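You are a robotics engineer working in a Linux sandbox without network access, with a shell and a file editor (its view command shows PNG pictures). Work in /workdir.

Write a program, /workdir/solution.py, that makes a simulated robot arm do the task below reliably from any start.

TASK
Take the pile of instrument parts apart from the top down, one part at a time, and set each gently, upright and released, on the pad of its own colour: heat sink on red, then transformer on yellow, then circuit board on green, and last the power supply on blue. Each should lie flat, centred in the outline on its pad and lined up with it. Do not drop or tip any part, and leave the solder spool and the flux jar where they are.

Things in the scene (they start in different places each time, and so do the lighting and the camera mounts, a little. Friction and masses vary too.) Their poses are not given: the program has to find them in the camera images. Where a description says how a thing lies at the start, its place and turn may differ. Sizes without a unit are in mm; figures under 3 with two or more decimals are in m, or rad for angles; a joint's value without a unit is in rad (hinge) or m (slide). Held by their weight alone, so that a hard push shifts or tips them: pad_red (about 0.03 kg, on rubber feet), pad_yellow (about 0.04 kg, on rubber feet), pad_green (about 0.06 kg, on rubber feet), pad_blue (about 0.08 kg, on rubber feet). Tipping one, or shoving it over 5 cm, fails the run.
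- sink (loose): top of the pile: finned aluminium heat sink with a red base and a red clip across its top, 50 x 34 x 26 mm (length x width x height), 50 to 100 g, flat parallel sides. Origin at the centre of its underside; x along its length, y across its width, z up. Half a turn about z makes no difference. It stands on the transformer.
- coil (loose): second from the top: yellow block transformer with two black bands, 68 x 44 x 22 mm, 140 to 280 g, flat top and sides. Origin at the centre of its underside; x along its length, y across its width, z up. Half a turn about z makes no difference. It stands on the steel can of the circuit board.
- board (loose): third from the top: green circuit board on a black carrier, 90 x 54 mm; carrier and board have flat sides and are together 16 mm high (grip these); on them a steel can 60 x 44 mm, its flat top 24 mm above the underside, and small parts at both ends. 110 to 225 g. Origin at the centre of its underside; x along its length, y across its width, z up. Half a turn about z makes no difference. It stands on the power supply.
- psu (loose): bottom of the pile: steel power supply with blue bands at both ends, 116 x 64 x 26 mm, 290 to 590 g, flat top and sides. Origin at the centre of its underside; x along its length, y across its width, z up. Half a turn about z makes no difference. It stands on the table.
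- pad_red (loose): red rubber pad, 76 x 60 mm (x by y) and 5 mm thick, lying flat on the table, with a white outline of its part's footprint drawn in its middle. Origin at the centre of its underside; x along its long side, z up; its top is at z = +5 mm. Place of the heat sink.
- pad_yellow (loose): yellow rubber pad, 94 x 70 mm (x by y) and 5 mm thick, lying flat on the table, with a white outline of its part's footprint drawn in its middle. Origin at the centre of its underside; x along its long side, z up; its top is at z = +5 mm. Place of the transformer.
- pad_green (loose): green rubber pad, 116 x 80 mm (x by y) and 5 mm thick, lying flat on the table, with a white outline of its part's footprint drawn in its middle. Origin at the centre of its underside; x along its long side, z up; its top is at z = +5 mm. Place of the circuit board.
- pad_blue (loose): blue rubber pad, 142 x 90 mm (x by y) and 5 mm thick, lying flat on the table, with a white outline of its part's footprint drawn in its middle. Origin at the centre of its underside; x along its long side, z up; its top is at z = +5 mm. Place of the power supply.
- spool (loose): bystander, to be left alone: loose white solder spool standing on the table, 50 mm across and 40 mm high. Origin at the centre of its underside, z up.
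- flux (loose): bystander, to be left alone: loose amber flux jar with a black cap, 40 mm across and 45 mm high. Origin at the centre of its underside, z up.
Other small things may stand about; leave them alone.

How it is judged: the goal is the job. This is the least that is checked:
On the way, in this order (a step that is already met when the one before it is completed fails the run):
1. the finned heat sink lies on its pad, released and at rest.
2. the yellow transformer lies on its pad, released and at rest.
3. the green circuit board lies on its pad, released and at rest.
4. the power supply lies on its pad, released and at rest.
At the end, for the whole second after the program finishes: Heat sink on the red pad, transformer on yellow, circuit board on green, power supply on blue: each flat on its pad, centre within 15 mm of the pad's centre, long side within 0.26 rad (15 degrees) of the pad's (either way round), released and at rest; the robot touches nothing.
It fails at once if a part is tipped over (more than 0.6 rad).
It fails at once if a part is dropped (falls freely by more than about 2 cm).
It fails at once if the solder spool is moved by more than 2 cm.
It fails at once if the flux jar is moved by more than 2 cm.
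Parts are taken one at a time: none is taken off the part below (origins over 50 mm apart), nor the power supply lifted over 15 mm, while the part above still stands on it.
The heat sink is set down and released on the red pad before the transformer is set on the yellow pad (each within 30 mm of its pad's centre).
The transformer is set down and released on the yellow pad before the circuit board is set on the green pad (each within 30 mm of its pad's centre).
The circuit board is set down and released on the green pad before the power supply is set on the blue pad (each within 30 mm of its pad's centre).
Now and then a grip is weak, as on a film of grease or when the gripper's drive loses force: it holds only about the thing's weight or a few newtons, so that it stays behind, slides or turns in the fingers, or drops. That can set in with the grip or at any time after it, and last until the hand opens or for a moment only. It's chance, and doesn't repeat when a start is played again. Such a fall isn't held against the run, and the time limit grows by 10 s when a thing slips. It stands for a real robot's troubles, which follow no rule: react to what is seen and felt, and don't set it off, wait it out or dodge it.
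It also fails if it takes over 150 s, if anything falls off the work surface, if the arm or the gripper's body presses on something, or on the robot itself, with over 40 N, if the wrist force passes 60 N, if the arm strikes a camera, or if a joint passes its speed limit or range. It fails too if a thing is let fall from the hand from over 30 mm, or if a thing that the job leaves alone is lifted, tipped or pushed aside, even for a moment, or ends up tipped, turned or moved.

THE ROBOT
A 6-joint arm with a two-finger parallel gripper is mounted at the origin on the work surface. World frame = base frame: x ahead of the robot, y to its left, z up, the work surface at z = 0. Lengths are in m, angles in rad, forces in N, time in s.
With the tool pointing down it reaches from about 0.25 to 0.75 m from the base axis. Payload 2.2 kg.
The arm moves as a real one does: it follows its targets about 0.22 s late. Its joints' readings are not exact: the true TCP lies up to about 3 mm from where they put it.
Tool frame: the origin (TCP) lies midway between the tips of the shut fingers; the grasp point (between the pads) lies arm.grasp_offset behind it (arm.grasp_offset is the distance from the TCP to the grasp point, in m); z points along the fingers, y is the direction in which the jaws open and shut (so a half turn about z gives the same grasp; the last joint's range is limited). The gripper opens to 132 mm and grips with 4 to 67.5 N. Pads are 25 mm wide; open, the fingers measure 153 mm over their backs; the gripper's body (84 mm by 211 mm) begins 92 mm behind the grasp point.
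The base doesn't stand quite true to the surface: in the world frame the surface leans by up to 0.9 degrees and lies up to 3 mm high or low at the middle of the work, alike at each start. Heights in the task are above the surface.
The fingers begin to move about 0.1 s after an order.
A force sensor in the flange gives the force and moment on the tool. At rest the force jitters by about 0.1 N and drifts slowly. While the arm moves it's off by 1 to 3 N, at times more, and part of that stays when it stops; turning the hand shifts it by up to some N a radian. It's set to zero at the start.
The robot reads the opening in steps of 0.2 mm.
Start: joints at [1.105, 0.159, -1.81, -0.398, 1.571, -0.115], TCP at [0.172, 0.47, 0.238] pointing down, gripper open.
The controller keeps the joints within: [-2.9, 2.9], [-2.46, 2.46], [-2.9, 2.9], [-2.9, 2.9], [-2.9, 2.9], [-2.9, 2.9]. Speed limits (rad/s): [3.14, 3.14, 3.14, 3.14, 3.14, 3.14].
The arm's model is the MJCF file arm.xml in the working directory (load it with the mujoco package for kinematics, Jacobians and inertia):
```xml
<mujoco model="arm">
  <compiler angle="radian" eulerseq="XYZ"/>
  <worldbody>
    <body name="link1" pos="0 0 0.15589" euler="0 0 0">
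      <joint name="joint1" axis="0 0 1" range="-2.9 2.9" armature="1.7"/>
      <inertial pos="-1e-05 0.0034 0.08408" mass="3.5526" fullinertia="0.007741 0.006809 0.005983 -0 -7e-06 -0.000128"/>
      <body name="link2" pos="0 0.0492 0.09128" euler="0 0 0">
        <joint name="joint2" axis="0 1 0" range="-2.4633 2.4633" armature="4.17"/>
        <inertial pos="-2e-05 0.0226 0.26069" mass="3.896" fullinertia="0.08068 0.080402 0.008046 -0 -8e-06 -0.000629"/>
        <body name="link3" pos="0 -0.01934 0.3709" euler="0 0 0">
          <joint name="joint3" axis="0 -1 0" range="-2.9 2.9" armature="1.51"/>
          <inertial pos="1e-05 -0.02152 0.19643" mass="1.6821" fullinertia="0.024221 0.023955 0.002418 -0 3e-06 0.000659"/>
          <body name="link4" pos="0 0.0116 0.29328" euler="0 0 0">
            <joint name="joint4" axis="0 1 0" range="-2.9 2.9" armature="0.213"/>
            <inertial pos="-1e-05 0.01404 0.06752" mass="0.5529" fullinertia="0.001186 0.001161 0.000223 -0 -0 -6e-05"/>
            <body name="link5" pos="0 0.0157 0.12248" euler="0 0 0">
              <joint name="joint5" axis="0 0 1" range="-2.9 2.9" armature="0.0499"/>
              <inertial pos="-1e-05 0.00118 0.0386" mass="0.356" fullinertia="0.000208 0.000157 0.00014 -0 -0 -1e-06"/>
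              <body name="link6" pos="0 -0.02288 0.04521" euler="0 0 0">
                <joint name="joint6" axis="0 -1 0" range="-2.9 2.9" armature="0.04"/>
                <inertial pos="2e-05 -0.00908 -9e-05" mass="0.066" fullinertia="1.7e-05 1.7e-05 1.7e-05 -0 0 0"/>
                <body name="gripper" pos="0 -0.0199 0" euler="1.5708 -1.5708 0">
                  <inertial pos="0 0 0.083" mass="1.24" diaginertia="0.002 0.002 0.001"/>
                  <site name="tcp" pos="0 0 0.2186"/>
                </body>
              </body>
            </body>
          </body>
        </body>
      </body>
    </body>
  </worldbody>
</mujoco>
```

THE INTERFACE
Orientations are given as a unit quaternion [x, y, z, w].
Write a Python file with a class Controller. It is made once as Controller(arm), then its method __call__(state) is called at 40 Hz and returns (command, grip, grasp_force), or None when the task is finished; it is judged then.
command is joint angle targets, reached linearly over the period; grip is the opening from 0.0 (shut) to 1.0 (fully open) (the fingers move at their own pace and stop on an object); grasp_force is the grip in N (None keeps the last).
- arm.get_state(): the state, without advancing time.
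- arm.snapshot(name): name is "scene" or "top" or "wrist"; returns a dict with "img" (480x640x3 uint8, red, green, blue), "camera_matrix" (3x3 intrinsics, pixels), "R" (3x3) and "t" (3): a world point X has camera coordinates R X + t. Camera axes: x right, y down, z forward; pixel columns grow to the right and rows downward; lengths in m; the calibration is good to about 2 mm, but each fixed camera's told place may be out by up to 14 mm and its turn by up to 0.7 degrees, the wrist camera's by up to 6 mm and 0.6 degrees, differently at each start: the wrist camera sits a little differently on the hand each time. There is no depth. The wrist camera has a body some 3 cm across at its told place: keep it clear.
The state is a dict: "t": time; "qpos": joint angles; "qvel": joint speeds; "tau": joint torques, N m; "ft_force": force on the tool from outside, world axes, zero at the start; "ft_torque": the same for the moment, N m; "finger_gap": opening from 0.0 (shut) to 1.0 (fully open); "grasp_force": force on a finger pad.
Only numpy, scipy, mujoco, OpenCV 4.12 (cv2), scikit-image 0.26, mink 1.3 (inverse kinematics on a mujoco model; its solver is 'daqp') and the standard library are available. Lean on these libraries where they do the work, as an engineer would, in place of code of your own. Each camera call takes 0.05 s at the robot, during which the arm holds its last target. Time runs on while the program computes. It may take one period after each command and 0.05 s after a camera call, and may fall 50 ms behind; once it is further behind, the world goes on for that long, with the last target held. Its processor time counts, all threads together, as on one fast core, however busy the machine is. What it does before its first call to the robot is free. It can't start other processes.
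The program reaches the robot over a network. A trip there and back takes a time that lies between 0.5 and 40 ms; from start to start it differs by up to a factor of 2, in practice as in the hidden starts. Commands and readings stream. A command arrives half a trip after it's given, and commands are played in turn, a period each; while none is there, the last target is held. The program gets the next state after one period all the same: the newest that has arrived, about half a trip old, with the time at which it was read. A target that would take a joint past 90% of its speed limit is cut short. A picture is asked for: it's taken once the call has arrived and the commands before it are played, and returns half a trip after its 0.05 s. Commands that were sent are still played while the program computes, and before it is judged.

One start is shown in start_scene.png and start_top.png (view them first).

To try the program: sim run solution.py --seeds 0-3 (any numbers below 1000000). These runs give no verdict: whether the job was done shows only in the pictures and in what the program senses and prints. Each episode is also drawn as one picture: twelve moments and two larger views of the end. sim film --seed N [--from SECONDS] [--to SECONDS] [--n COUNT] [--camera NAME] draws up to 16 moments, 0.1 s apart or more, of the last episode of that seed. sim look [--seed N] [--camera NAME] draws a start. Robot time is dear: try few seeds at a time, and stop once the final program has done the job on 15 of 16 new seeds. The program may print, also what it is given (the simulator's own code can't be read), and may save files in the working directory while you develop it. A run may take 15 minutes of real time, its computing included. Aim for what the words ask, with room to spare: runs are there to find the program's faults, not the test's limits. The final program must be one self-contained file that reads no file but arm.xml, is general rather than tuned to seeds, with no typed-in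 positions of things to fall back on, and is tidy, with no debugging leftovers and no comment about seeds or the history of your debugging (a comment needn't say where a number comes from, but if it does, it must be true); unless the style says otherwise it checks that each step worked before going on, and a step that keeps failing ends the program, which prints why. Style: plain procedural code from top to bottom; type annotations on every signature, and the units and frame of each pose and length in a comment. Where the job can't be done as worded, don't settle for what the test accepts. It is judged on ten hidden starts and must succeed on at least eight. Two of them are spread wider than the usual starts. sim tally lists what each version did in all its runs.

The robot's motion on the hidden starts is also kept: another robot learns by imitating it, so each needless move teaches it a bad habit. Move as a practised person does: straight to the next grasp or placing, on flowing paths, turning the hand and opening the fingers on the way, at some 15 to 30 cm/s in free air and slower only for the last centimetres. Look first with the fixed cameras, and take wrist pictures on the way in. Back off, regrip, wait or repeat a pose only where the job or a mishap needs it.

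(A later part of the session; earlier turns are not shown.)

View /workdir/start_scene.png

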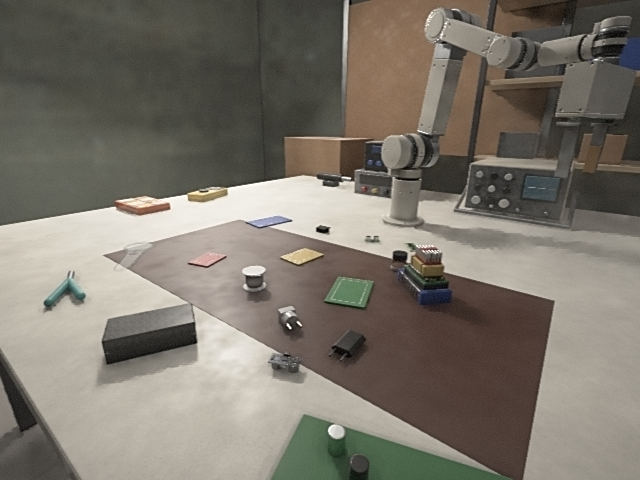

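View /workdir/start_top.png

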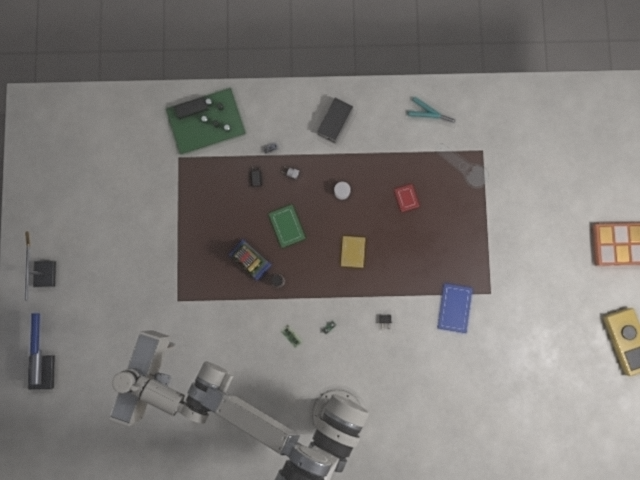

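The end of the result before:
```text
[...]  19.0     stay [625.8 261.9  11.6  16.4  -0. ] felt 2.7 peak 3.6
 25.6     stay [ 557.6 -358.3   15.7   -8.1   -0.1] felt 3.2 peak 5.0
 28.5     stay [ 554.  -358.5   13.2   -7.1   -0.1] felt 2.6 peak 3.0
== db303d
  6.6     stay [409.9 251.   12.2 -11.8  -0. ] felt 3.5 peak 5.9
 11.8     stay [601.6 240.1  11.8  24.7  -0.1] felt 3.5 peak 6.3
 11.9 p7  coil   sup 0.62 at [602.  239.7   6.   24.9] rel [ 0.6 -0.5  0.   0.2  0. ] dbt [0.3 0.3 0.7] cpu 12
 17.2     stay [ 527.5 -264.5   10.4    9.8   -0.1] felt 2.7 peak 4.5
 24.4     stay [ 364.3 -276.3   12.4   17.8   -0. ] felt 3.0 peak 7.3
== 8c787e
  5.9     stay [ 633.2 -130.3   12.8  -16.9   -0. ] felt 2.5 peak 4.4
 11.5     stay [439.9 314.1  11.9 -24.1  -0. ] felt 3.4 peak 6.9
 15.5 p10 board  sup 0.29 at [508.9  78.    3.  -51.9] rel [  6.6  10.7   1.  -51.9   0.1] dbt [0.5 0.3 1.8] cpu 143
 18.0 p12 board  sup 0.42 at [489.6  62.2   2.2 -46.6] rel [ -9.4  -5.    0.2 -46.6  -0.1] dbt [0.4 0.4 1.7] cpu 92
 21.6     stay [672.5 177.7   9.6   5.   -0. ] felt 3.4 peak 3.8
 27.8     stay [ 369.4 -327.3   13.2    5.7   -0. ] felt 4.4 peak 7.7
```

```bash
cd /workdir; grep -v "drawn" /tmp/o.txt | grep -i "askew\|not \|stopped"; python dev/sm.py dcc347 | cut -c1-125; python dev/an.py dcc347 >/dev/null; cp /tmp/m.png /tmp/m2.png; python dev/sm.py cfc515 | cut -c1-125 | tail -16; python dev/an.py cfc515 9 > /dev/null;  python dev/lg.py cfc515 25.3 25.9 2
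```

View /tmp/m2.png

View /tmp/m.png

```text
    25.7 s, power supply: it lies askew on its pad
== dcc347
  1.9 p2  pile   sup 0.61 at [470.8 227.6   0.  -25.9] rel [21.5  6.2  0.  -1.1 -0. ] dbt [0.1 0.3 0.1] cpu 28
  1.9 p2  sink   sup 0.53 at [470.6 229.3  71.8 -29.3] rel [-0.9  1.5 -0.2 -3.5  0. ] dbt [0.2 0.2 1.2] cpu 16
  3.9 p3  sink   sup 0.35 at [509.8 126.3  96.8 -13.6] rel [-1.3 -0.  -1.9 -0.  -0. ] dbt [0.5 0.1 1.2] cpu 16
  3.9 p3  sink   sup 0.41 at [513.9 125.3 102.5 -13.6] rel [ 2.9 -0.   3.8 -0.  -4.4] dbt [2.4 0.1 3.4] cpu 15
  3.9 p3  padr   sup 0.83 at [554.1  15.8   0.2   2. ] rel [-2.4 -0.1  0.2 -0.9 -0. ] dbt [0.2 0.3 1. ] cpu 12
  5.6     stay [554.7  15.3  12.1   1.9  -0.1] felt 3.4 peak 6.4
  5.7 p4  sink   sup 0.85 at [553.4  14.2   3.2   1.9] rel [-1.2 -1.1 -2.  -0.  -0. ] dbt [0.4 0.1 0.9] cpu 20
  7.4 p5  coil   sup 0.87 at [468.3 232.   48.4 -28.7] rel [-4.1  3.  -1.6 -2.8 -0. ] dbt [0.4 0.2 0.9] cpu 24
  9.9 p6  coil   sup 0.72 at [504.1 -11.2  75.5   1.3] rel [-0.1 -0.  -2.2 -0.  -0. ] dbt [0.3 0.1 0.6] cpu 12
  9.9 p6  coil   sup 0.63 at [497.  -11.4  66.1   1.3] rel [ -7.2  -0.  -11.7  -0.    9.3] dbt [0.3 0.1 0.8] cpu 8
  9.9 p6  pady   sup 0.72 at [ 521.3 -133.3   -0.7   14.2] rel [-2.1  1.7 -0.7 -1.  -0. ] dbt [0.3 0.3 0.8] cpu 12
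 11.4     stay [ 521.8 -133.3    9.8   14.2   -0. ] felt 3.4 peak 6.7
 11.6 p7  coil   sup 0.71 at [ 522.7 -135.4    3.1   14. ] rel [ 0.7 -2.3 -0.8 -0.2  0. ] dbt [0.3 0.2 0.7] cpu 15
 13.7 p8  board  sup 0.84 at [471.3 232.6  24.9 -28.3] rel [-1.7  4.7 -1.1 -2.4 -0. ] dbt [0.4 0.2 0.8] cpu 25
 17.4 p9  board  sup 0.35 at [ 414.9 -296.3   71.7   -3.7] rel [ 0.3 -0.1 -0.5 -0.  -0. ] dbt [0.3 0.1 0.8] cpu 16
 17.4 p9  board  sup 0.46 at [ 417.7 -296.4   75.9   -3.7] rel [ 3.1 -0.   3.7  0.  -3. ] dbt [0.9 0.1 1.3] cpu 16
 17.4 p9  padg   sup 0.73 at [ 400.4 -420.     0.8   -0. ] rel [ 0.7  0.8  0.8 -1.2 -0. ] dbt [0.2 0.2 0.6] cpu 20
 18.8     stay [ 401.1 -420.2    9.4   -0.    -0. ] felt 3.4 peak 6.5
 19.0 p10 board  sup 0.67 at [ 400.8 -421.6    3.5    0. ] rel [ 0.2 -1.4 -1.2  0.1  0. ] dbt [0.2 0.1 0.6] cpu 20
 22.1 p11 psu    sup 0.77 at [470.6 232.4  -2.9 -24.9] rel [-2.3  4.3 -2.9  1.  -0. ] dbt [0.2 0.2 0.5] cpu 23
 24.3 p12 psu    sup 0.47 at [527.3 208.7  77.8 -22. ] rel [ 1.7 -0.   6.4  0.   0. ] dbt [0.2 0.1 1. ] cpu 16
 24.3 p12 psu    sup 0.47 at [527.1 208.8  78.  -22. ] rel [ 1.4 -0.   6.6 -0.   0.5] dbt [0.9 0.1 1.1] cpu 12
 24.3 p12 padb   sup 0.90 at [647.7 150.8  -3.  -19.7] rel [14.5  0.4 -3.  -0.8 -0. ] dbt [0.3 0.2 0.7] cpu 19
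 25.8     stay [648.2 150.5   9.3 -19.7  -0. ] felt 3.0 peak 4.5
 26.0 p13 psu    sup 0.86 at [647.7 149.6   1.9 -19.9] rel [ 0.4 -1.  -0.6 -0.2  0. ] dbt [0.1 0.1 0.5] cpu 19
 17.1 p10 padg   sup 0.92 at [623.6 261.2   0.5  16.4] rel [ 0.8  0.1  0.5 -1.5  0. ] dbt [0.3 0.2 0.9] cpu 12
 19.0     stay [625.8 261.9  11.6  16.4  -0. ] felt 2.7 peak 3.6
 19.1 p11 board  sup 0.67 at [624.3 261.3   5.   16.4] rel [ 0.5 -0.1  0.2 -0.1  0. ] dbt [0.2 0.1 0.6] cpu 20
 21.0 p12 psu    sup 0.78 at [512.8 -31.2   3.2 -82.1] rel [-0.3 -1.6  3.2 -1.3  0. ] dbt [0.1 0.2 0.5] cpu 20
 23.9 p13 psu    sup 0.70 at [ 535.4 -237.1   65.   -34.6] rel [-1.5 -0.  -6.6  0.  -0. ] dbt [0.2 0.1 0.7] cpu 12
 23.9 p13 psu    sup 0.65 at [ 535.3 -237.    64.6  -34.6] rel [-1.7  0.  -6.9  0.  -2.4] dbt [0.8 0.1 0.7] cpu 12
 23.9 p13 padb   sup 0.69 at [ 555.5 -358.1    7.1   -8.1] rel [ 2.7  1.4  7.1 -0.4 -0. ] dbt [0.4 0.2 0.9] cpu 16
 25.6     stay [ 557.6 -358.3   15.7   -8.1   -0.1] felt 3.2 peak 5.0
 25.7 p14 psu    sup 0.70 at [ 554.8 -358.3    3.3   -7.2] rel [-1.1 -0.4  1.   0.9  0. ] dbt [0.2 0.1 0.6] cpu 16
 27.0 p15 psu    sup 0.76 at [ 553.5 -357.9    6.    -6.7] rel [-1.4  0.5  4.  -6.7  0.7] dbt [0.3 0.3 0.8] cpu 92
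 27.0 p16 psu    sup 0.66 at [ 553.6 -358.     6.3   -7.1] rel [ 0.1 -0.1  0.3 -0.3  0. ] dbt [0.2 0.2 0.7] cpu 20
 28.4 p17 psu    sup 0.67 at [ 554.9 -358.6    2.4   -7.1] rel [ 1.4 -0.  -3.9  0.   0. ] dbt [0.2 0.1 0.6] cpu 8
 28.4 p17 psu    sup 0.67 at [ 554.5 -358.6    2.5   -7.1] rel [ 1.  -0.1 -3.8  0.   0.8] dbt [0.7 0.1 0.6] cpu 8
 28.4 p17 padb   sup 0.99 at [ 552.6 -358.2    0.7   -8.4] rel [-2.8 -0.5 -6.3 -0.3  0. ] dbt [0.1 0.2 0.6] cpu 16
 28.5     stay [ 554.  -358.5   13.2   -7.1   -0.1] felt 2.6 peak 3.0
 28.6 p18 psu    sup 0.71 at [ 554.8 -358.7    3.1   -7. ] rel [-0.1 -0.1  0.7  0.1  0. ] dbt [0.2 0.1 0.6] cpu 8
25.317 [ 557.2 -358.3   15.7   -8.1] [ 557.4 -358.2   16.7   -8.1] open 0 gap 63.9 gf 16.9 [ 1.5 -2.8 -2.7] [  6.1   2.8 -10.3]
25.367 [ 557.2 -358.3   15.5   -8.1] [ 557.4 -358.2   16.4   -8.1] open 0 gap 63.9 gf 16.9 [ 0.9 -3.3 -2.4] [  6.2   2.7 -10.6]
25.417 [ 557.2 -358.3   15.2   -8.1] [ 557.4 -358.2   16.2   -8.1] open 0 gap 63.9 gf 16.9 [ 1.5 -3.  -2.2] [  6.    2.6 -10.3]
25.467 [ 557.2 -358.3   15.    -8.1] [ 557.5 -358.2   15.9   -8.1] open 0 gap 63.9 gf 16.9 [ 1.8 -2.9 -1.9] [  9.2   3.5 -11.4]
25.517 [ 557.2 -358.3   14.7   -8.1] [ 557.5 -358.2   15.7   -8.1] open 0 gap 63.9 gf 16.9 [ 1.5 -3.2 -1.4] [ 16.4   8.6 -12.4]
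25.567 [ 557.6 -358.3   15.7   -8.1] [ 557.6 -358.3   15.7   -8.1] open 78 gap 63.9 gf 17.0 [ 1.  -3.1  0.6] [ 23.   16.6 -10. ]
25.617 [ 557.6 -358.3   15.7   -8.1] [ 557.8 -358.4   15.7   -8.1] open 78 gap 63.9 gf 17.0 [ 0.6 -2.6  1.6] [34.9 26.5 -8.3]
25.667 [ 557.6 -358.3   15.7   -8.1] [ 557.8 -358.5   15.6   -8.1] open 78 gap 63.9 gf 17.0 [ 0.6 -2.4  2.4] [39.5 28.4 -7.6]
25.717 [ 557.6 -358.3   15.7   -8.1] [ 557.8 -358.5   15.6   -8.1] open 78 gap 67.0 gf 0.0 [ 1.  -3.4 -0. ] [  5.8   7.4 -10.3]
25.833 [ 557.6 -358.3   15.7   -8.1] [ 558.1 -358.7   15.9   -8.1] open 78 gap 77.0 gf 0.0 [ 1.5 -3.5  0.6] [ 7.4  2.2 -9.7]
25.883 [ 557.6 -358.3   15.7   -8.1] [ 558.3 -358.8   16.1   -8.1] open 78 gap 77.7 gf 0.0 [ 1.2 -3.3  0.8] [ 6.8  2.  -9.6]
```

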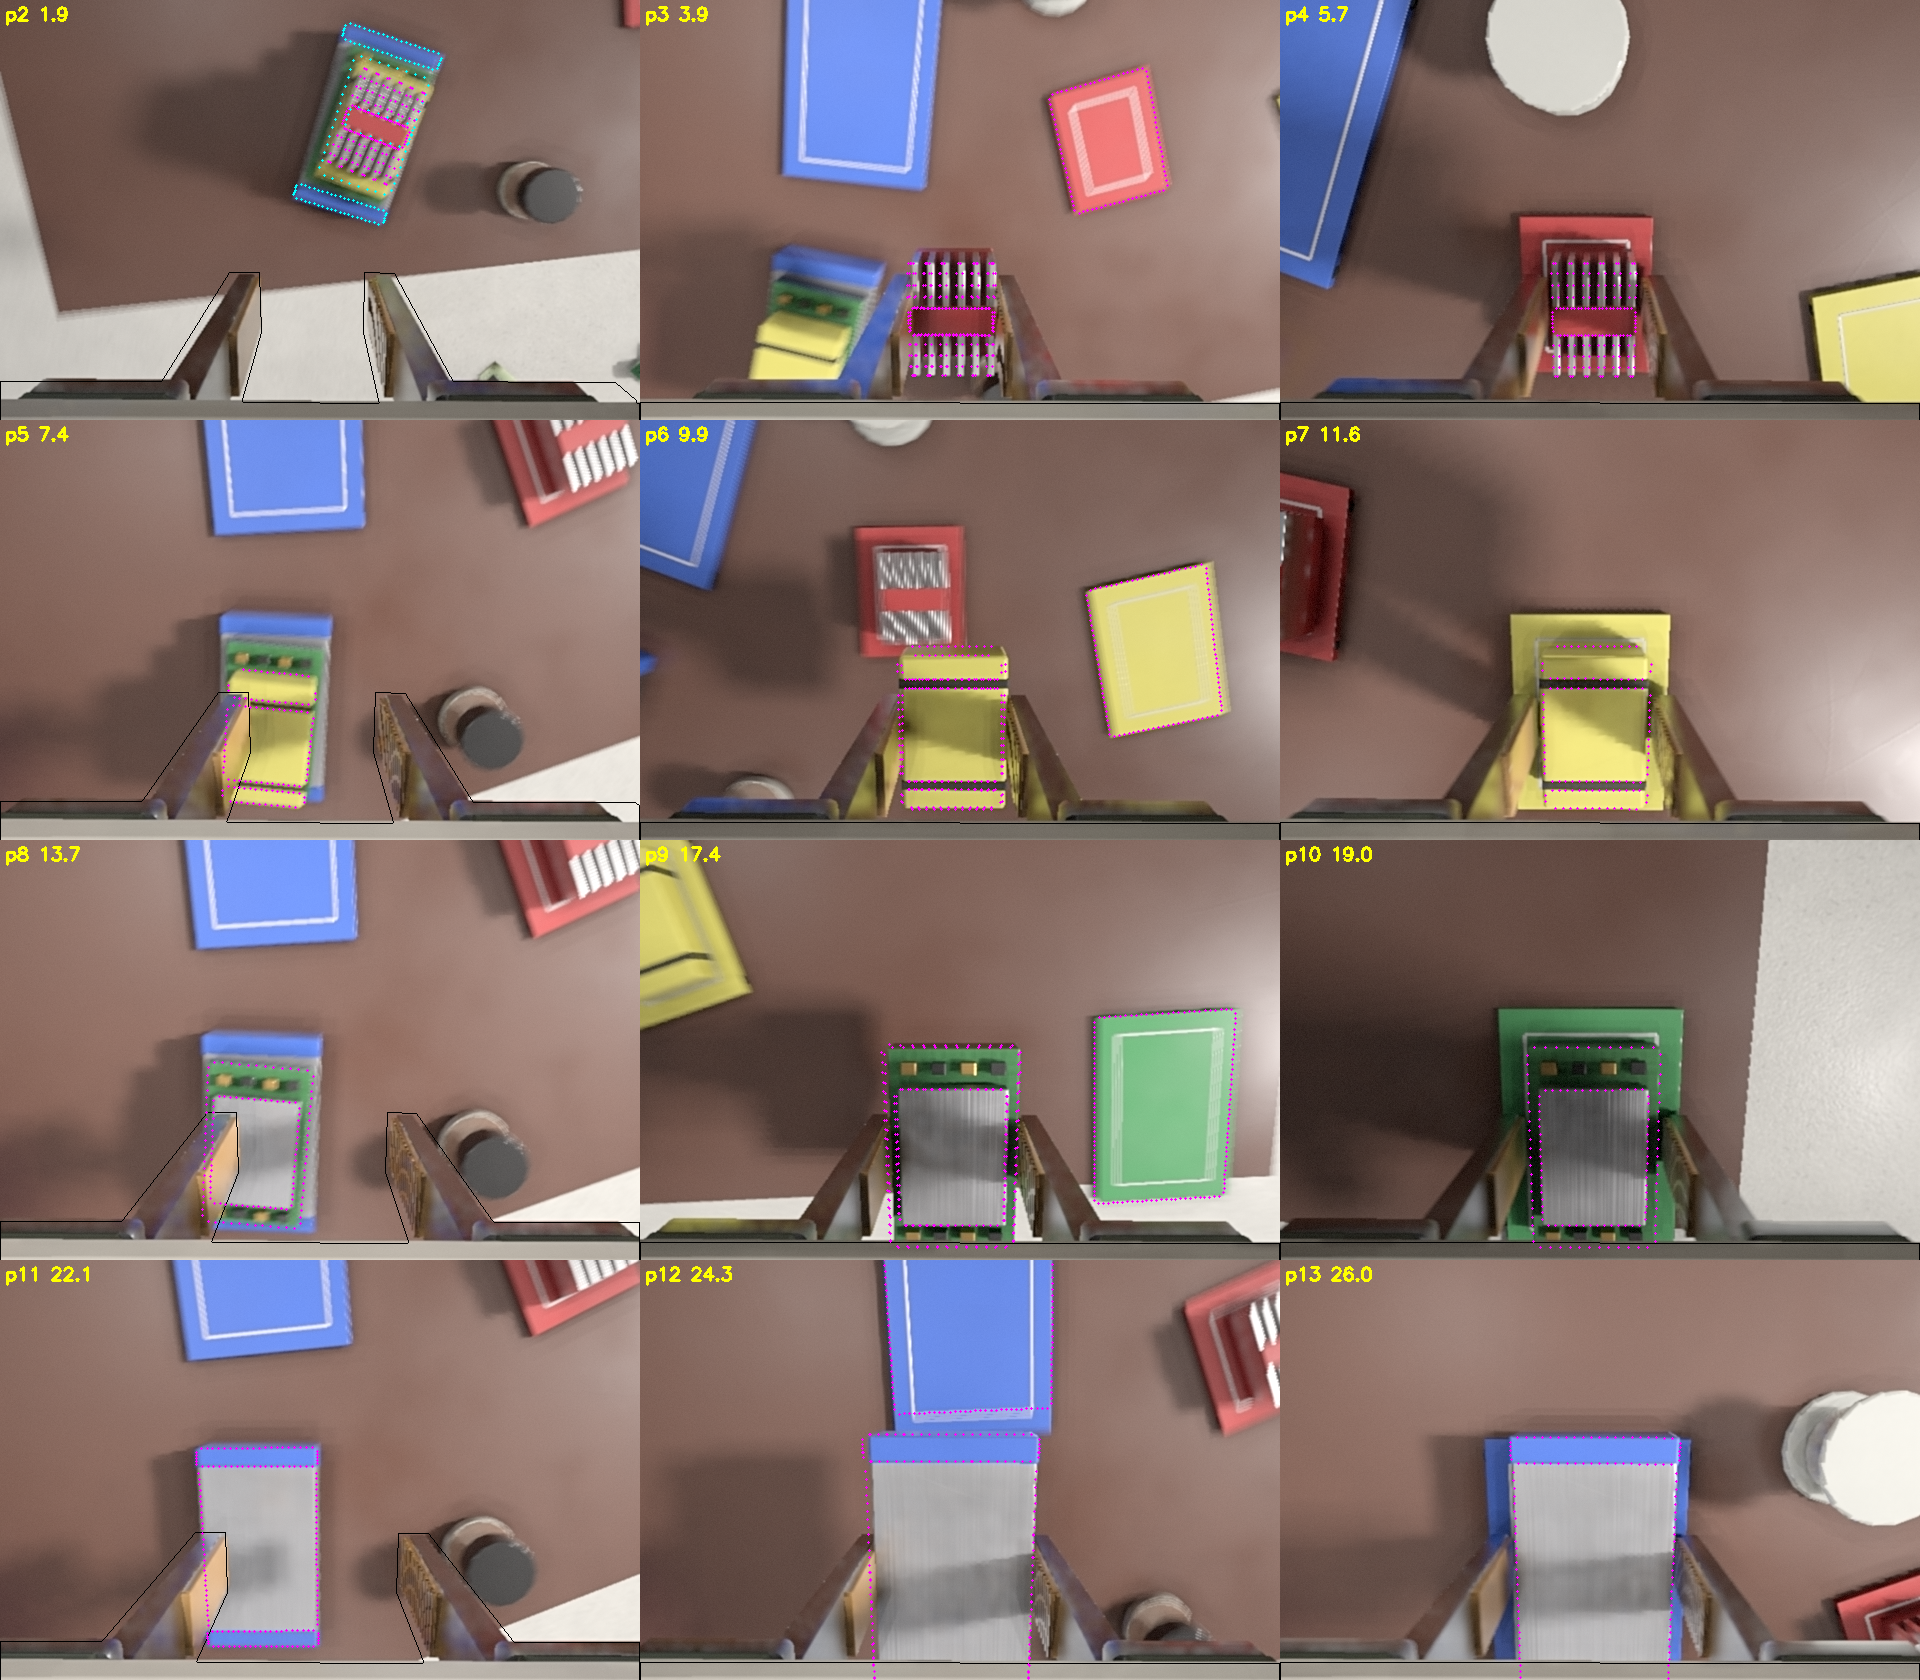

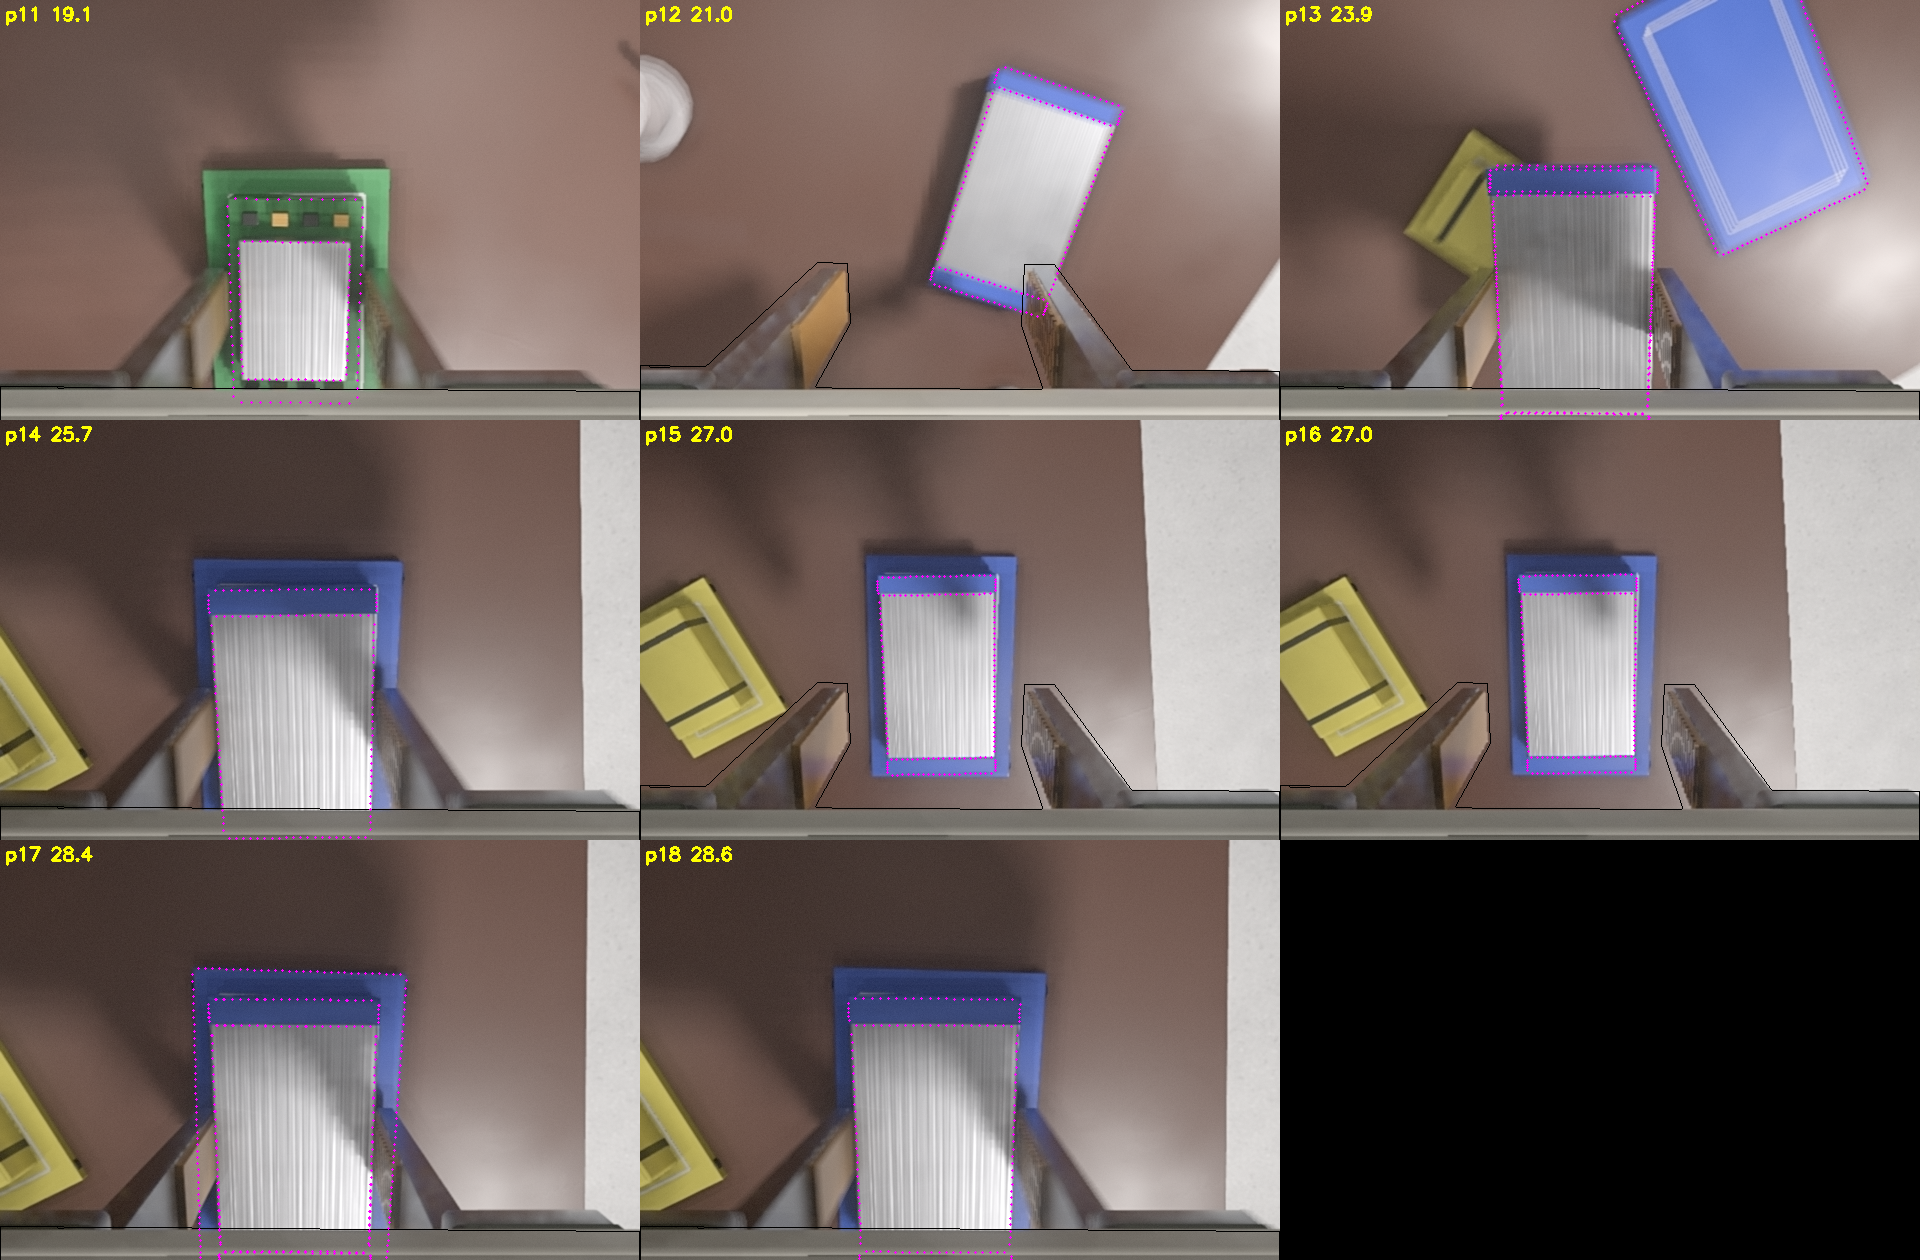

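```bash
cd /workdir; python dev/sm.py 8c787e | cut -c1-125 | sed -n 14,24p;  python dev/sm.py 9c8043 | cut -c1-125 | sed -n 2,7p; python dev/lg.py 8c787e 14.2 14.9 ; echo; python dev/lg.py 8c787e 16.8 17.4;  echo; python dev/lg.py 9c8043 5.0 5.6 2;  echo; python dev/lg.py d912dc 16.5 17.0 2; python dev/an.py 8c787e 7 >/dev/null
```

View /tmp/m.png

```text
 11.5     stay [439.9 314.1  11.9 -24.1  -0. ] felt 3.4 peak 6.9
 11.6 p8  coil   sup 0.70 at [439.6 314.1   5.7 -23.8] rel [ 0.  -0.1 -0.5  0.3  0. ] dbt [0.3 0.2 0.7] cpu 20
 13.1 p9  board  sup 0.93 at [504.3  67.   25.7 -49.1] rel [ 0.2 -0.1 -0.3  3.7  0. ] dbt [0.1 0.1 0.6] cpu 19
 15.5 p10 board  sup 0.99 at [500.8  67.4  25.4 -47.8] rel [ -1.5   0.2  -0.6 -47.8   0.2] dbt [0.3 0.2 0.7] cpu 128
 15.5 p10 board  sup 0.29 at [508.9  78.    3.  -51.9] rel [  6.6  10.7   1.  -51.9   0.1] dbt [0.5 0.3 1.8] cpu 143
 15.6 p11 board  sup 1.00 at [500.8  67.4  25.5 -47.8] rel [ 0. -0.  0.  0.  0.] dbt [0.2 0.1 0.6] cpu 20
 18.0 p12 board  sup 0.98 at [493.3  63.1  25.5 -46.6] rel [ -5.6  -4.   -0.5 -46.6   0.2] dbt [0.3 0.2 0.7] cpu 124
 18.0 p12 board  sup 0.42 at [489.6  62.2   2.2 -46.6] rel [ -9.4  -5.    0.2 -46.6  -0.1] dbt [0.4 0.4 1.7] cpu 92
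 18.0 p13 board  sup 0.99 at [493.3  63.2  25.3 -46.6] rel [-0.   0.  -0.2  0.   0. ] dbt [0.2 0.1 0.6] cpu 16
 20.2 p14 board  sup 0.82 at [571.3 107.1  72.9 -24.4] rel [ 0.2 -0.1  0.9  0.   0. ] dbt [0.2 0.1 0.5] cpu 8
 20.2 p14 board  sup 0.85 at [570.8 107.3  72.3 -24.4] rel [-0.3 -0.1  0.4 -0.   1. ] dbt [0.4 0.1 0.6] cpu 8
  3.8 p2  pile   sup 0.48 at [ 408.8 -395.7    0.    -9.4] rel [-25.9 -17.5   0.   -1.4  -0. ] dbt [0.2 0.3 0.1] cpu 31
  3.8 p2  sink   sup 0.99 at [ 407.5 -395.2   72.2   -7. ] rel [-1.3  0.3  0.2  2.4  0. ] dbt [0.4 0.4 1.1] cpu 20
  6.3 p3  sink   sup 0.88 at [ 410.6 -377.7   71.1   -6.1] rel [-3.3  1.4 -0.9 -6.1 -0.1] dbt [0.6 0.3 1.3] cpu 70
  6.3 p3  sink   sup 0.33 at [ 388.6 -380.8    3.1   -7.5] rel [-25.3  -1.6   1.1  -7.5   0. ] dbt [0.9 0.4 2.6] cpu 68
  6.3 p4  sink   sup 0.82 at [ 410.7 -377.8   71.    -6.2] rel [ 0.1 -0.  -0.1 -0.1 -0. ] dbt [0.4 0.1 1. ] cpu 16
  8.7 p5  sink   sup 0.84 at [ 494.5 -178.    99.4   -2.5] rel [ 0.2 -0.   0.9  0.   0. ] dbt [0.4 0.1 0.9] cpu 16
14.208 [504.3  67.   29.7 -49.1] [504.8  67.   30.6 -49.1] open 0 gap 53.8 gf 14.0 [ 2.3 -3.4  2.5] [ 6.1 36.8 17. ]
14.233 [504.3  67.   29.9 -49.1] [504.9  67.   30.6 -49.1] open 0 gap 53.8 gf 14.0 [ 2.1 -3.6  2.2] [ 6.6 35.4 17. ]
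14.258 [504.3  67.   30.2 -49.1] [504.9  67.   30.6 -49.1] open 0 gap 53.8 gf 14.0 [ 1.9 -3.3  3. ] [ 5.  38.4 16.4]
14.283 [504.3  67.   30.8 -49.1] [504.9  67.   30.5 -49.1] open 0 gap 53.8 gf 14.0 [ 2.  -3.6  2.9] [ 4.7 40.9 16.6]
14.308 [504.3  67.   31.7 -49.1] [504.9  67.   30.5 -49.1] open 0 gap 53.8 gf 14.0 [ 2.5 -3.3  2.9] [ 5.  38.9 16.9]
14.333 [504.3  67.   33.  -49.1] [504.9  67.   30.5 -49.1] open 0 gap 53.8 gf 14.0 [ 2.3 -3.8  3. ] [ 4.  39.  16.4]
14.358 [504.3  67.   34.8 -49.1] [504.9  67.   30.5 -49.1] open 0 gap 53.8 gf 14.0 [ 2.3 -3.5  3.2] [ 4.4 38.8 16.1]
14.383 [504.3  67.   37.  -49.1] [504.9  67.   30.5 -49.1] open 0 gap 53.8 gf 14.0 [ 2.5 -3.5  3.2] [ 4.8 38.1 16.3]
14.408 [504.4  67.   39.7 -49.1] [504.9  67.   30.6 -49.1] open 0 gap 53.8 gf 14.0 [ 3.9 -3.2  2.5] [ 7.6 -2.  17.2]
14.433 [504.5  67.1  42.8 -49. ] [504.5  67.   30.6 -49.1] open 0 gap 53.8 gf 14.0 [ 3.5 -3.6  0.6] [12.6 -5.9 16.3]
14.458 [504.8  67.3  46.2 -48.9] [503.5  67.   30.7 -49.1] open 0 gap 53.8 gf 14.0 [ 4.1 -2.6 -2.3] [11.   7.6 16.6]
14.483 [505.2  67.6  49.9 -48.8] [502.4  67.   31.3 -49.1] open 0 gap 53.8 gf 13.9 [ 3.5 -3.7 -1.8] [10.4 14.  23.3]
14.508 [505.8  68.   53.7 -48.6] [501.3  67.   32.5 -49. ] open 0 gap 53.8 gf 14.0 [ 4.2 -3.8 -2.7] [11.8  8.  16.9]
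14.533 [506.7  68.6  57.6 -48.3] [500.3  67.   34.2 -49. ] open 0 gap 53.6 gf 14.0 [ 3. -4. -3.] [11.1 13.6 16.9]
14.558 [507.9  69.3  61.2 -47.9] [499.7  67.   36.4 -48.9] open 0 gap 53.6 gf 14.0 [ 2.3 -3.9 -2.9] [12.  20.8 19. ]
14.583 [509.3  70.3  64.6 -47.4] [499.5  67.   39.2 -48.8] open 0 gap 53.4 gf 13.9 [ 2.1 -3.5 -2.2] [10.5 20.1 17. ]
14.608 [511.1  71.5  67.5 -46.9] [500.   66.9  42.5 -48.7] open 0 gap 44.6 gf 5.0 [-0.3 -0.5  4.6] [-37.8 144.6  20.7]
14.633 [513.2  72.8  70.1 -46.2] [500.9  67.2  46.  -48.5] open 0 gap 43.6 gf 14.0 [ 4.2 -2.2 -1.8] [30.  11.1 16.2]
14.658 [515.5  74.3  72.5 -45.4] [502.3  67.3  49.6 -48.3] open 68 gap 39.2 gf 0.3 [ 2.9 -0.1  2.9] [53.8 22.6 11.8]
14.683 [517.6  75.7  74.7 -44.7] [503.9  67.3  53.1 -48. ] open 68 gap 25.1 gf 0.0 [ 1.4 -4.2  0.7] [-2.3 19.5 15.1]
14.708 [519.6  77.   76.7 -44.1] [505.8  67.5  56.5 -47.6] open 68 gap 14.8 gf 0.0 [ 0.9 -3.9  1.8] [ 4.5 17.2 16.6]
14.733 [521.2  78.1  78.5 -43.6] [507.9  68.1  59.6 -47.1] open 68 gap 8.8 gf 0.0 [ 1.7 -3.3  0.6] [ 5.9 12.8 16.6]
14.758 [522.5  79.   79.8 -43.2] [510.   68.9  62.5 -46.6] open 68 gap 5.1 gf 0.0 [ 2.  -4.2 -0.3] [ 7.2 11.3 16.9]
14.783 [523.5  79.6  80.8 -42.8] [512.1  69.7  65.1 -46. ] open 68 gap 4.1 gf 0.0 [ 2.6 -4.2 -0.1] [ 8.6 10.2 17. ]
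14.808 [524.1  80.   81.5 -42.6] [514.1  70.7  67.4 -45.5] open 68 gap 6.8 gf 0.0 [ 2.4 -3.  -0. ] [10.2  9.8 17.2]
14.833 [524.5  80.2  81.8 -42.5] [515.9  71.6  69.6 -45. ] open 68 gap 11.5 gf 0.0 [ 3.5 -3.3  0.4] [10.9  6.8 15.6]
14.858 [524.6  80.3  82.  -42.5] [517.5  72.5  71.4 -44.6] open 68 gap 17.1 gf 0.0 [ 4.1 -3.7 -0.1] [12.2  5.5 15.7]
14.883 [524.6  80.3  82.  -42.5] [518.8  73.2  73.  -44.2] open 68 gap 23.2 gf 0.0 [ 4.5 -3.6  0.8] [ 9.9  6.9 16.7]

16.817 [500.8  67.4  30.5 -47.8] [501.3  67.2  30.3 -47.8] open 0 gap 53.8 gf 14.0 [ 2.1 -3.   4. ] [11.6 42.7 15.9]
16.842 [500.8  67.4  31.4 -47.8] [501.3  67.2  30.3 -47.8] open 0 gap 53.8 gf 14.0 [ 2.4 -3.1  4. ] [12.7 41.5 16.9]
16.867 [500.8  67.4  32.8 -47.8] [501.3  67.2  30.3 -47.8] open 0 gap 53.8 gf 14.0 [ 2.7 -2.5  3.5] [12.6 41.7 16.8]
16.892 [500.8  67.4  34.6 -47.8] [501.3  67.2  30.3 -47.8] open 0 gap 53.8 gf 14.0 [ 2.3 -2.5  3.7] [13.2 41.8 16.6]
16.917 [500.8  67.4  36.8 -47.8] [501.3  67.2  30.3 -47.8] open 0 gap 53.8 gf 14.0 [ 3.8 -3.   1.6] [13.5  6.3 17.5]
16.942 [500.8  67.5  39.4 -47.8] [501.2  67.2  30.3 -47.8] open 0 gap 53.8 gf 14.0 [ 4.5 -3.3  2.2] [ 8.9 -1.2 16.8]
16.967 [501.   67.5  42.5 -47.8] [500.8  67.2  30.2 -47.8] open 0 gap 53.8 gf 14.0 [ 4.2 -3.1  0.7] [ 5.3 -1.1 16.1]
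16.992 [501.2  67.7  45.9 -47.7] [499.8  67.2  30.3 -47.8] open 0 gap 53.8 gf 14.0 [ 3.3 -2.9 -1.4] [10.1  9.2 16.8]
17.017 [501.7  68.   49.6 -47.5] [498.7  67.2  30.9 -47.8] open 0 gap 53.8 gf 14.0 [ 2.8 -4.  -1.7] [10.5  9.3 16.8]
17.042 [502.3  68.4  53.5 -47.3] [497.6  67.2  32.1 -47.8] open 0 gap 53.8 gf 14.0 [ 2.9 -3.5 -1.8] [10.6 12.1 16.4]
17.067 [503.2  69.   57.3 -47.1] [496.6  67.2  33.9 -47.8] open 0 gap 53.6 gf 14.0 [ 1.5 -2.8 -2.1] [ 9.4 14.4 15.9]
17.092 [504.4  69.8  61.  -46.7] [496.   67.2  36.1 -47.8] open 0 gap 53.6 gf 14.0 [ 2.3 -2.7 -2.1] [ 9.3 20.1 15.7]
17.117 [505.9  70.7  64.3 -46.2] [495.9  67.2  38.9 -47.8] open 0 gap 53.4 gf 13.9 [ 2.8 -3.  -2.2] [ 8.3 20.8 15.5]
17.142 [507.8  71.9  67.4 -45.6] [496.5  66.9  42.2 -47.7] open 0 gap 46.2 gf 6.1 [ 0.5 -7.6  1.3] [-129.   150.7   19.6]
17.167 [510.   73.3  70.  -45. ] [497.6  67.   45.7 -47.5] open 0 gap 43.6 gf 14.0 [ 3.9 -2.6 -1.5] [17.4  1.9 16.3]
17.192 [512.3  74.8  72.4 -44.2] [498.9  67.2  49.4 -47.3] open 68 gap 39.6 gf 7.7 [4.6 1.8 2. ] [102.3 -49.9  14.6]
17.217 [514.5  76.2  74.6 -43.6] [500.7  67.1  53.  -46.9] open 68 gap 25.5 gf 0.0 [ 1.4 -4.8 -1.3] [-17.3  20.4  17. ]
17.242 [516.5  77.5  76.7 -42.9] [502.6  67.6  56.4 -46.5] open 68 gap 15.0 gf 0.0 [ 2.1 -3.   0.5] [10.7 19.7 17.5]
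17.267 [518.2  78.6  78.4 -42.4] [504.6  68.3  59.4 -46. ] open 68 gap 8.8 gf 0.0 [ 3.9 -3.5 -0.1] [ 3.6 13.1 16.8]
17.292 [519.6  79.5  79.8 -42. ] [506.7  69.2  62.3 -45.5] open 68 gap 5.3 gf 0.0 [ 3.5 -3.2  0.8] [ 9.  10.9 17.1]
17.317 [520.6  80.1  80.8 -41.7] [508.8  70.2  64.8 -45. ] open 68 gap 4.1 gf 0.0 [ 3.  -4.3 -0.4] [ 9.6 10.6 16.2]
17.342 [521.2  80.5  81.5 -41.5] [510.8  71.2  67.2 -44.5] open 68 gap 7.0 gf 0.0 [ 3.3 -3.9  0.6] [10.9  8.8 16.6]
17.367 [521.6  80.8  81.8 -41.4] [512.7  72.2  69.3 -44. ] open 68 gap 11.5 gf 0.0 [ 4.6 -3.2  0.5] [10.6  9.4 17.4]
17.392 [521.7  80.9  82.  -41.3] [514.3  73.1  71.2 -43.6] open 68 gap 17.1 gf 0.0 [ 3.9 -3.2  0.3] [11.7  7.4 16.3]

5.000 [ 407.5 -395.2   78.5   -7. ] [ 407.8 -395.8   79.1   -7. ] open 0 gap 33.9 gf 10.0 [3.3 3.9 2.3] [ 14.1  11.6 -10.7]
5.050 [ 407.7 -394.8   79.9   -7. ] [ 407.8 -395.8   79.1   -7. ] open 0 gap 33.9 gf 10.0 [3.2 3.6 2.9] [ 13.3  10.3 -10.5]
5.100 [ 408.2 -393.6   82.6   -6.9] [ 407.8 -395.8   79.1   -7. ] open 0 gap 33.9 gf 10.0 [3.3 3.9 2.7] [ 13.8  10.8 -11. ]
5.150 [ 409.1 -391.4   86.9   -6.9] [ 407.8 -395.7   79.    -7. ] open 0 gap 33.9 gf 5.6 [4.3 3.1 0.6] [ -8.   -2.8 -10.6]
5.200 [ 410.6 -387.7   92.2   -6.8] [ 407.2 -395.1   79.    -7. ] open 0 gap 33.9 gf 1.7 [ 4.3  3.4 -0.8] [ -7.3  -2.4 -10.2]
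5.250 [ 412.7 -382.6   97.4   -6.7] [ 406.3 -393.7   80.5   -7.1] open 0 gap 33.9 gf 1.5 [ 2.4  3.  -1.8] [-15.    8.6 -10.4]
5.300 [ 415.5 -375.7  101.7   -6.6] [ 406.8 -391.3   84.7   -7.1] open 0 gap 33.9 gf 1.4 [ 3.3  3.1 -1.7] [-14.2   7.9 -10.6]
5.350 [ 419.  -367.4  104.4   -6.4] [ 408.9 -387.8   90.5   -7.1] open 0 gap 33.9 gf 1.4 [3.2 0.8 0.5] [-17.1   4.4 -10.5]
5.400 [ 423.  -357.5  105.8   -6.2] [ 412.1 -382.5   96.4   -7. ] open 0 gap 33.7 gf 1.2 [2.5 0.8 0.1] [-15.9   5.  -10.4]
5.450 [ 427.2 -347.4  106.5   -6. ] [ 415.9 -375.3  100.9   -6.8] open 48 gap 16.0 gf 0.0 [2.  3.9 0.9] [-8.6  2.6 -9.9]
5.500 [ 430.6 -339.1  107.1   -5.8] [ 420.1 -366.3  103.8   -6.6] open 48 gap 5.5 gf 0.0 [2.9 3.5 1.8] [ -4.    0.9 -10.8]
5.550 [ 432.8 -333.9  107.5   -5.7] [ 424.1 -356.5  105.4   -6.3] open 48 gap 2.7 gf 0.0 [3.7 3.2 1. ] [ 2.4 -2.  -9.7]
5.600 [ 433.7 -331.7  107.7   -5.7] [ 427.5 -347.5  106.2   -6. ] open 48 gap 10.1 gf 0.0 [3.9 5.  0.6] [  6.9  -3.3 -10.2]

16.508 [574.2 306.1  35.6  13.2] [574.8 306.2  31.4  13.2] open 0 gap 53.8 gf 14.0 [1.6 1.5 1.2] [-2.   8.   3.1]
16.558 [574.2 306.   40.5  13.2] [574.9 306.3  31.4  13.2] open 0 gap 53.8 gf 14.0 [1.5 1.6 1.8] [-3.4  7.3  3. ]
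16.608 [574.3 305.4  46.9  13.1] [574.5 306.1  31.4  13.2] open 0 gap 53.8 gf 14.0 [2.6 2.9 1.4] [  9.4 -16.3   1.4]
16.658 [574.3 303.9  54.5  13. ] [572.7 305.3  32.1  13.2] open 0 gap 53.8 gf 14.0 [ 1.4  1.8 -2.8] [-3.7  2.3  2.2]
16.708 [574.5 301.2  61.9  12.7] [571.  304.6  35.5  13.2] open 0 gap 53.8 gf 14.0 [ 0.9  2.3 -2.4] [-5.7  4.2  0.6]
16.758 [574.8 296.9  68.1  12.3] [570.1 304.3  41.5  13.2] open 0 gap 53.8 gf 14.0 [ 1.8  2.2 -2.3] [-4.4  2.7  2.1]
16.808 [575.1 291.   72.6  11.7] [569.8 304.1  49.4  13.1] open 0 gap 53.8 gf 14.0 [ 1.5  4.5 -1.3] [6.1 7.6 2. ]
16.858 [575.6 283.2  75.4  11. ] [570.7 302.6  58.   13. ] open 0 gap 47.0 gf 4.8 [-1.6  8.   0.9] [-44.2  10.5  -0.6]
16.908 [576.1 274.9  77.3  10.2] [573.3 299.3  66.5  12.5] open 68 gap 22.8 gf 0.0 [1.4 3.9 1.3] [20.6 10.8  1.8]
16.958 [576.5 268.2  78.9   9.5] [576.3 293.8  73.6  11.9] open 68 gap 8.0 gf 0.0 [1.9 1.5 0.9] [ 7.9 -0.1  1.9]
```

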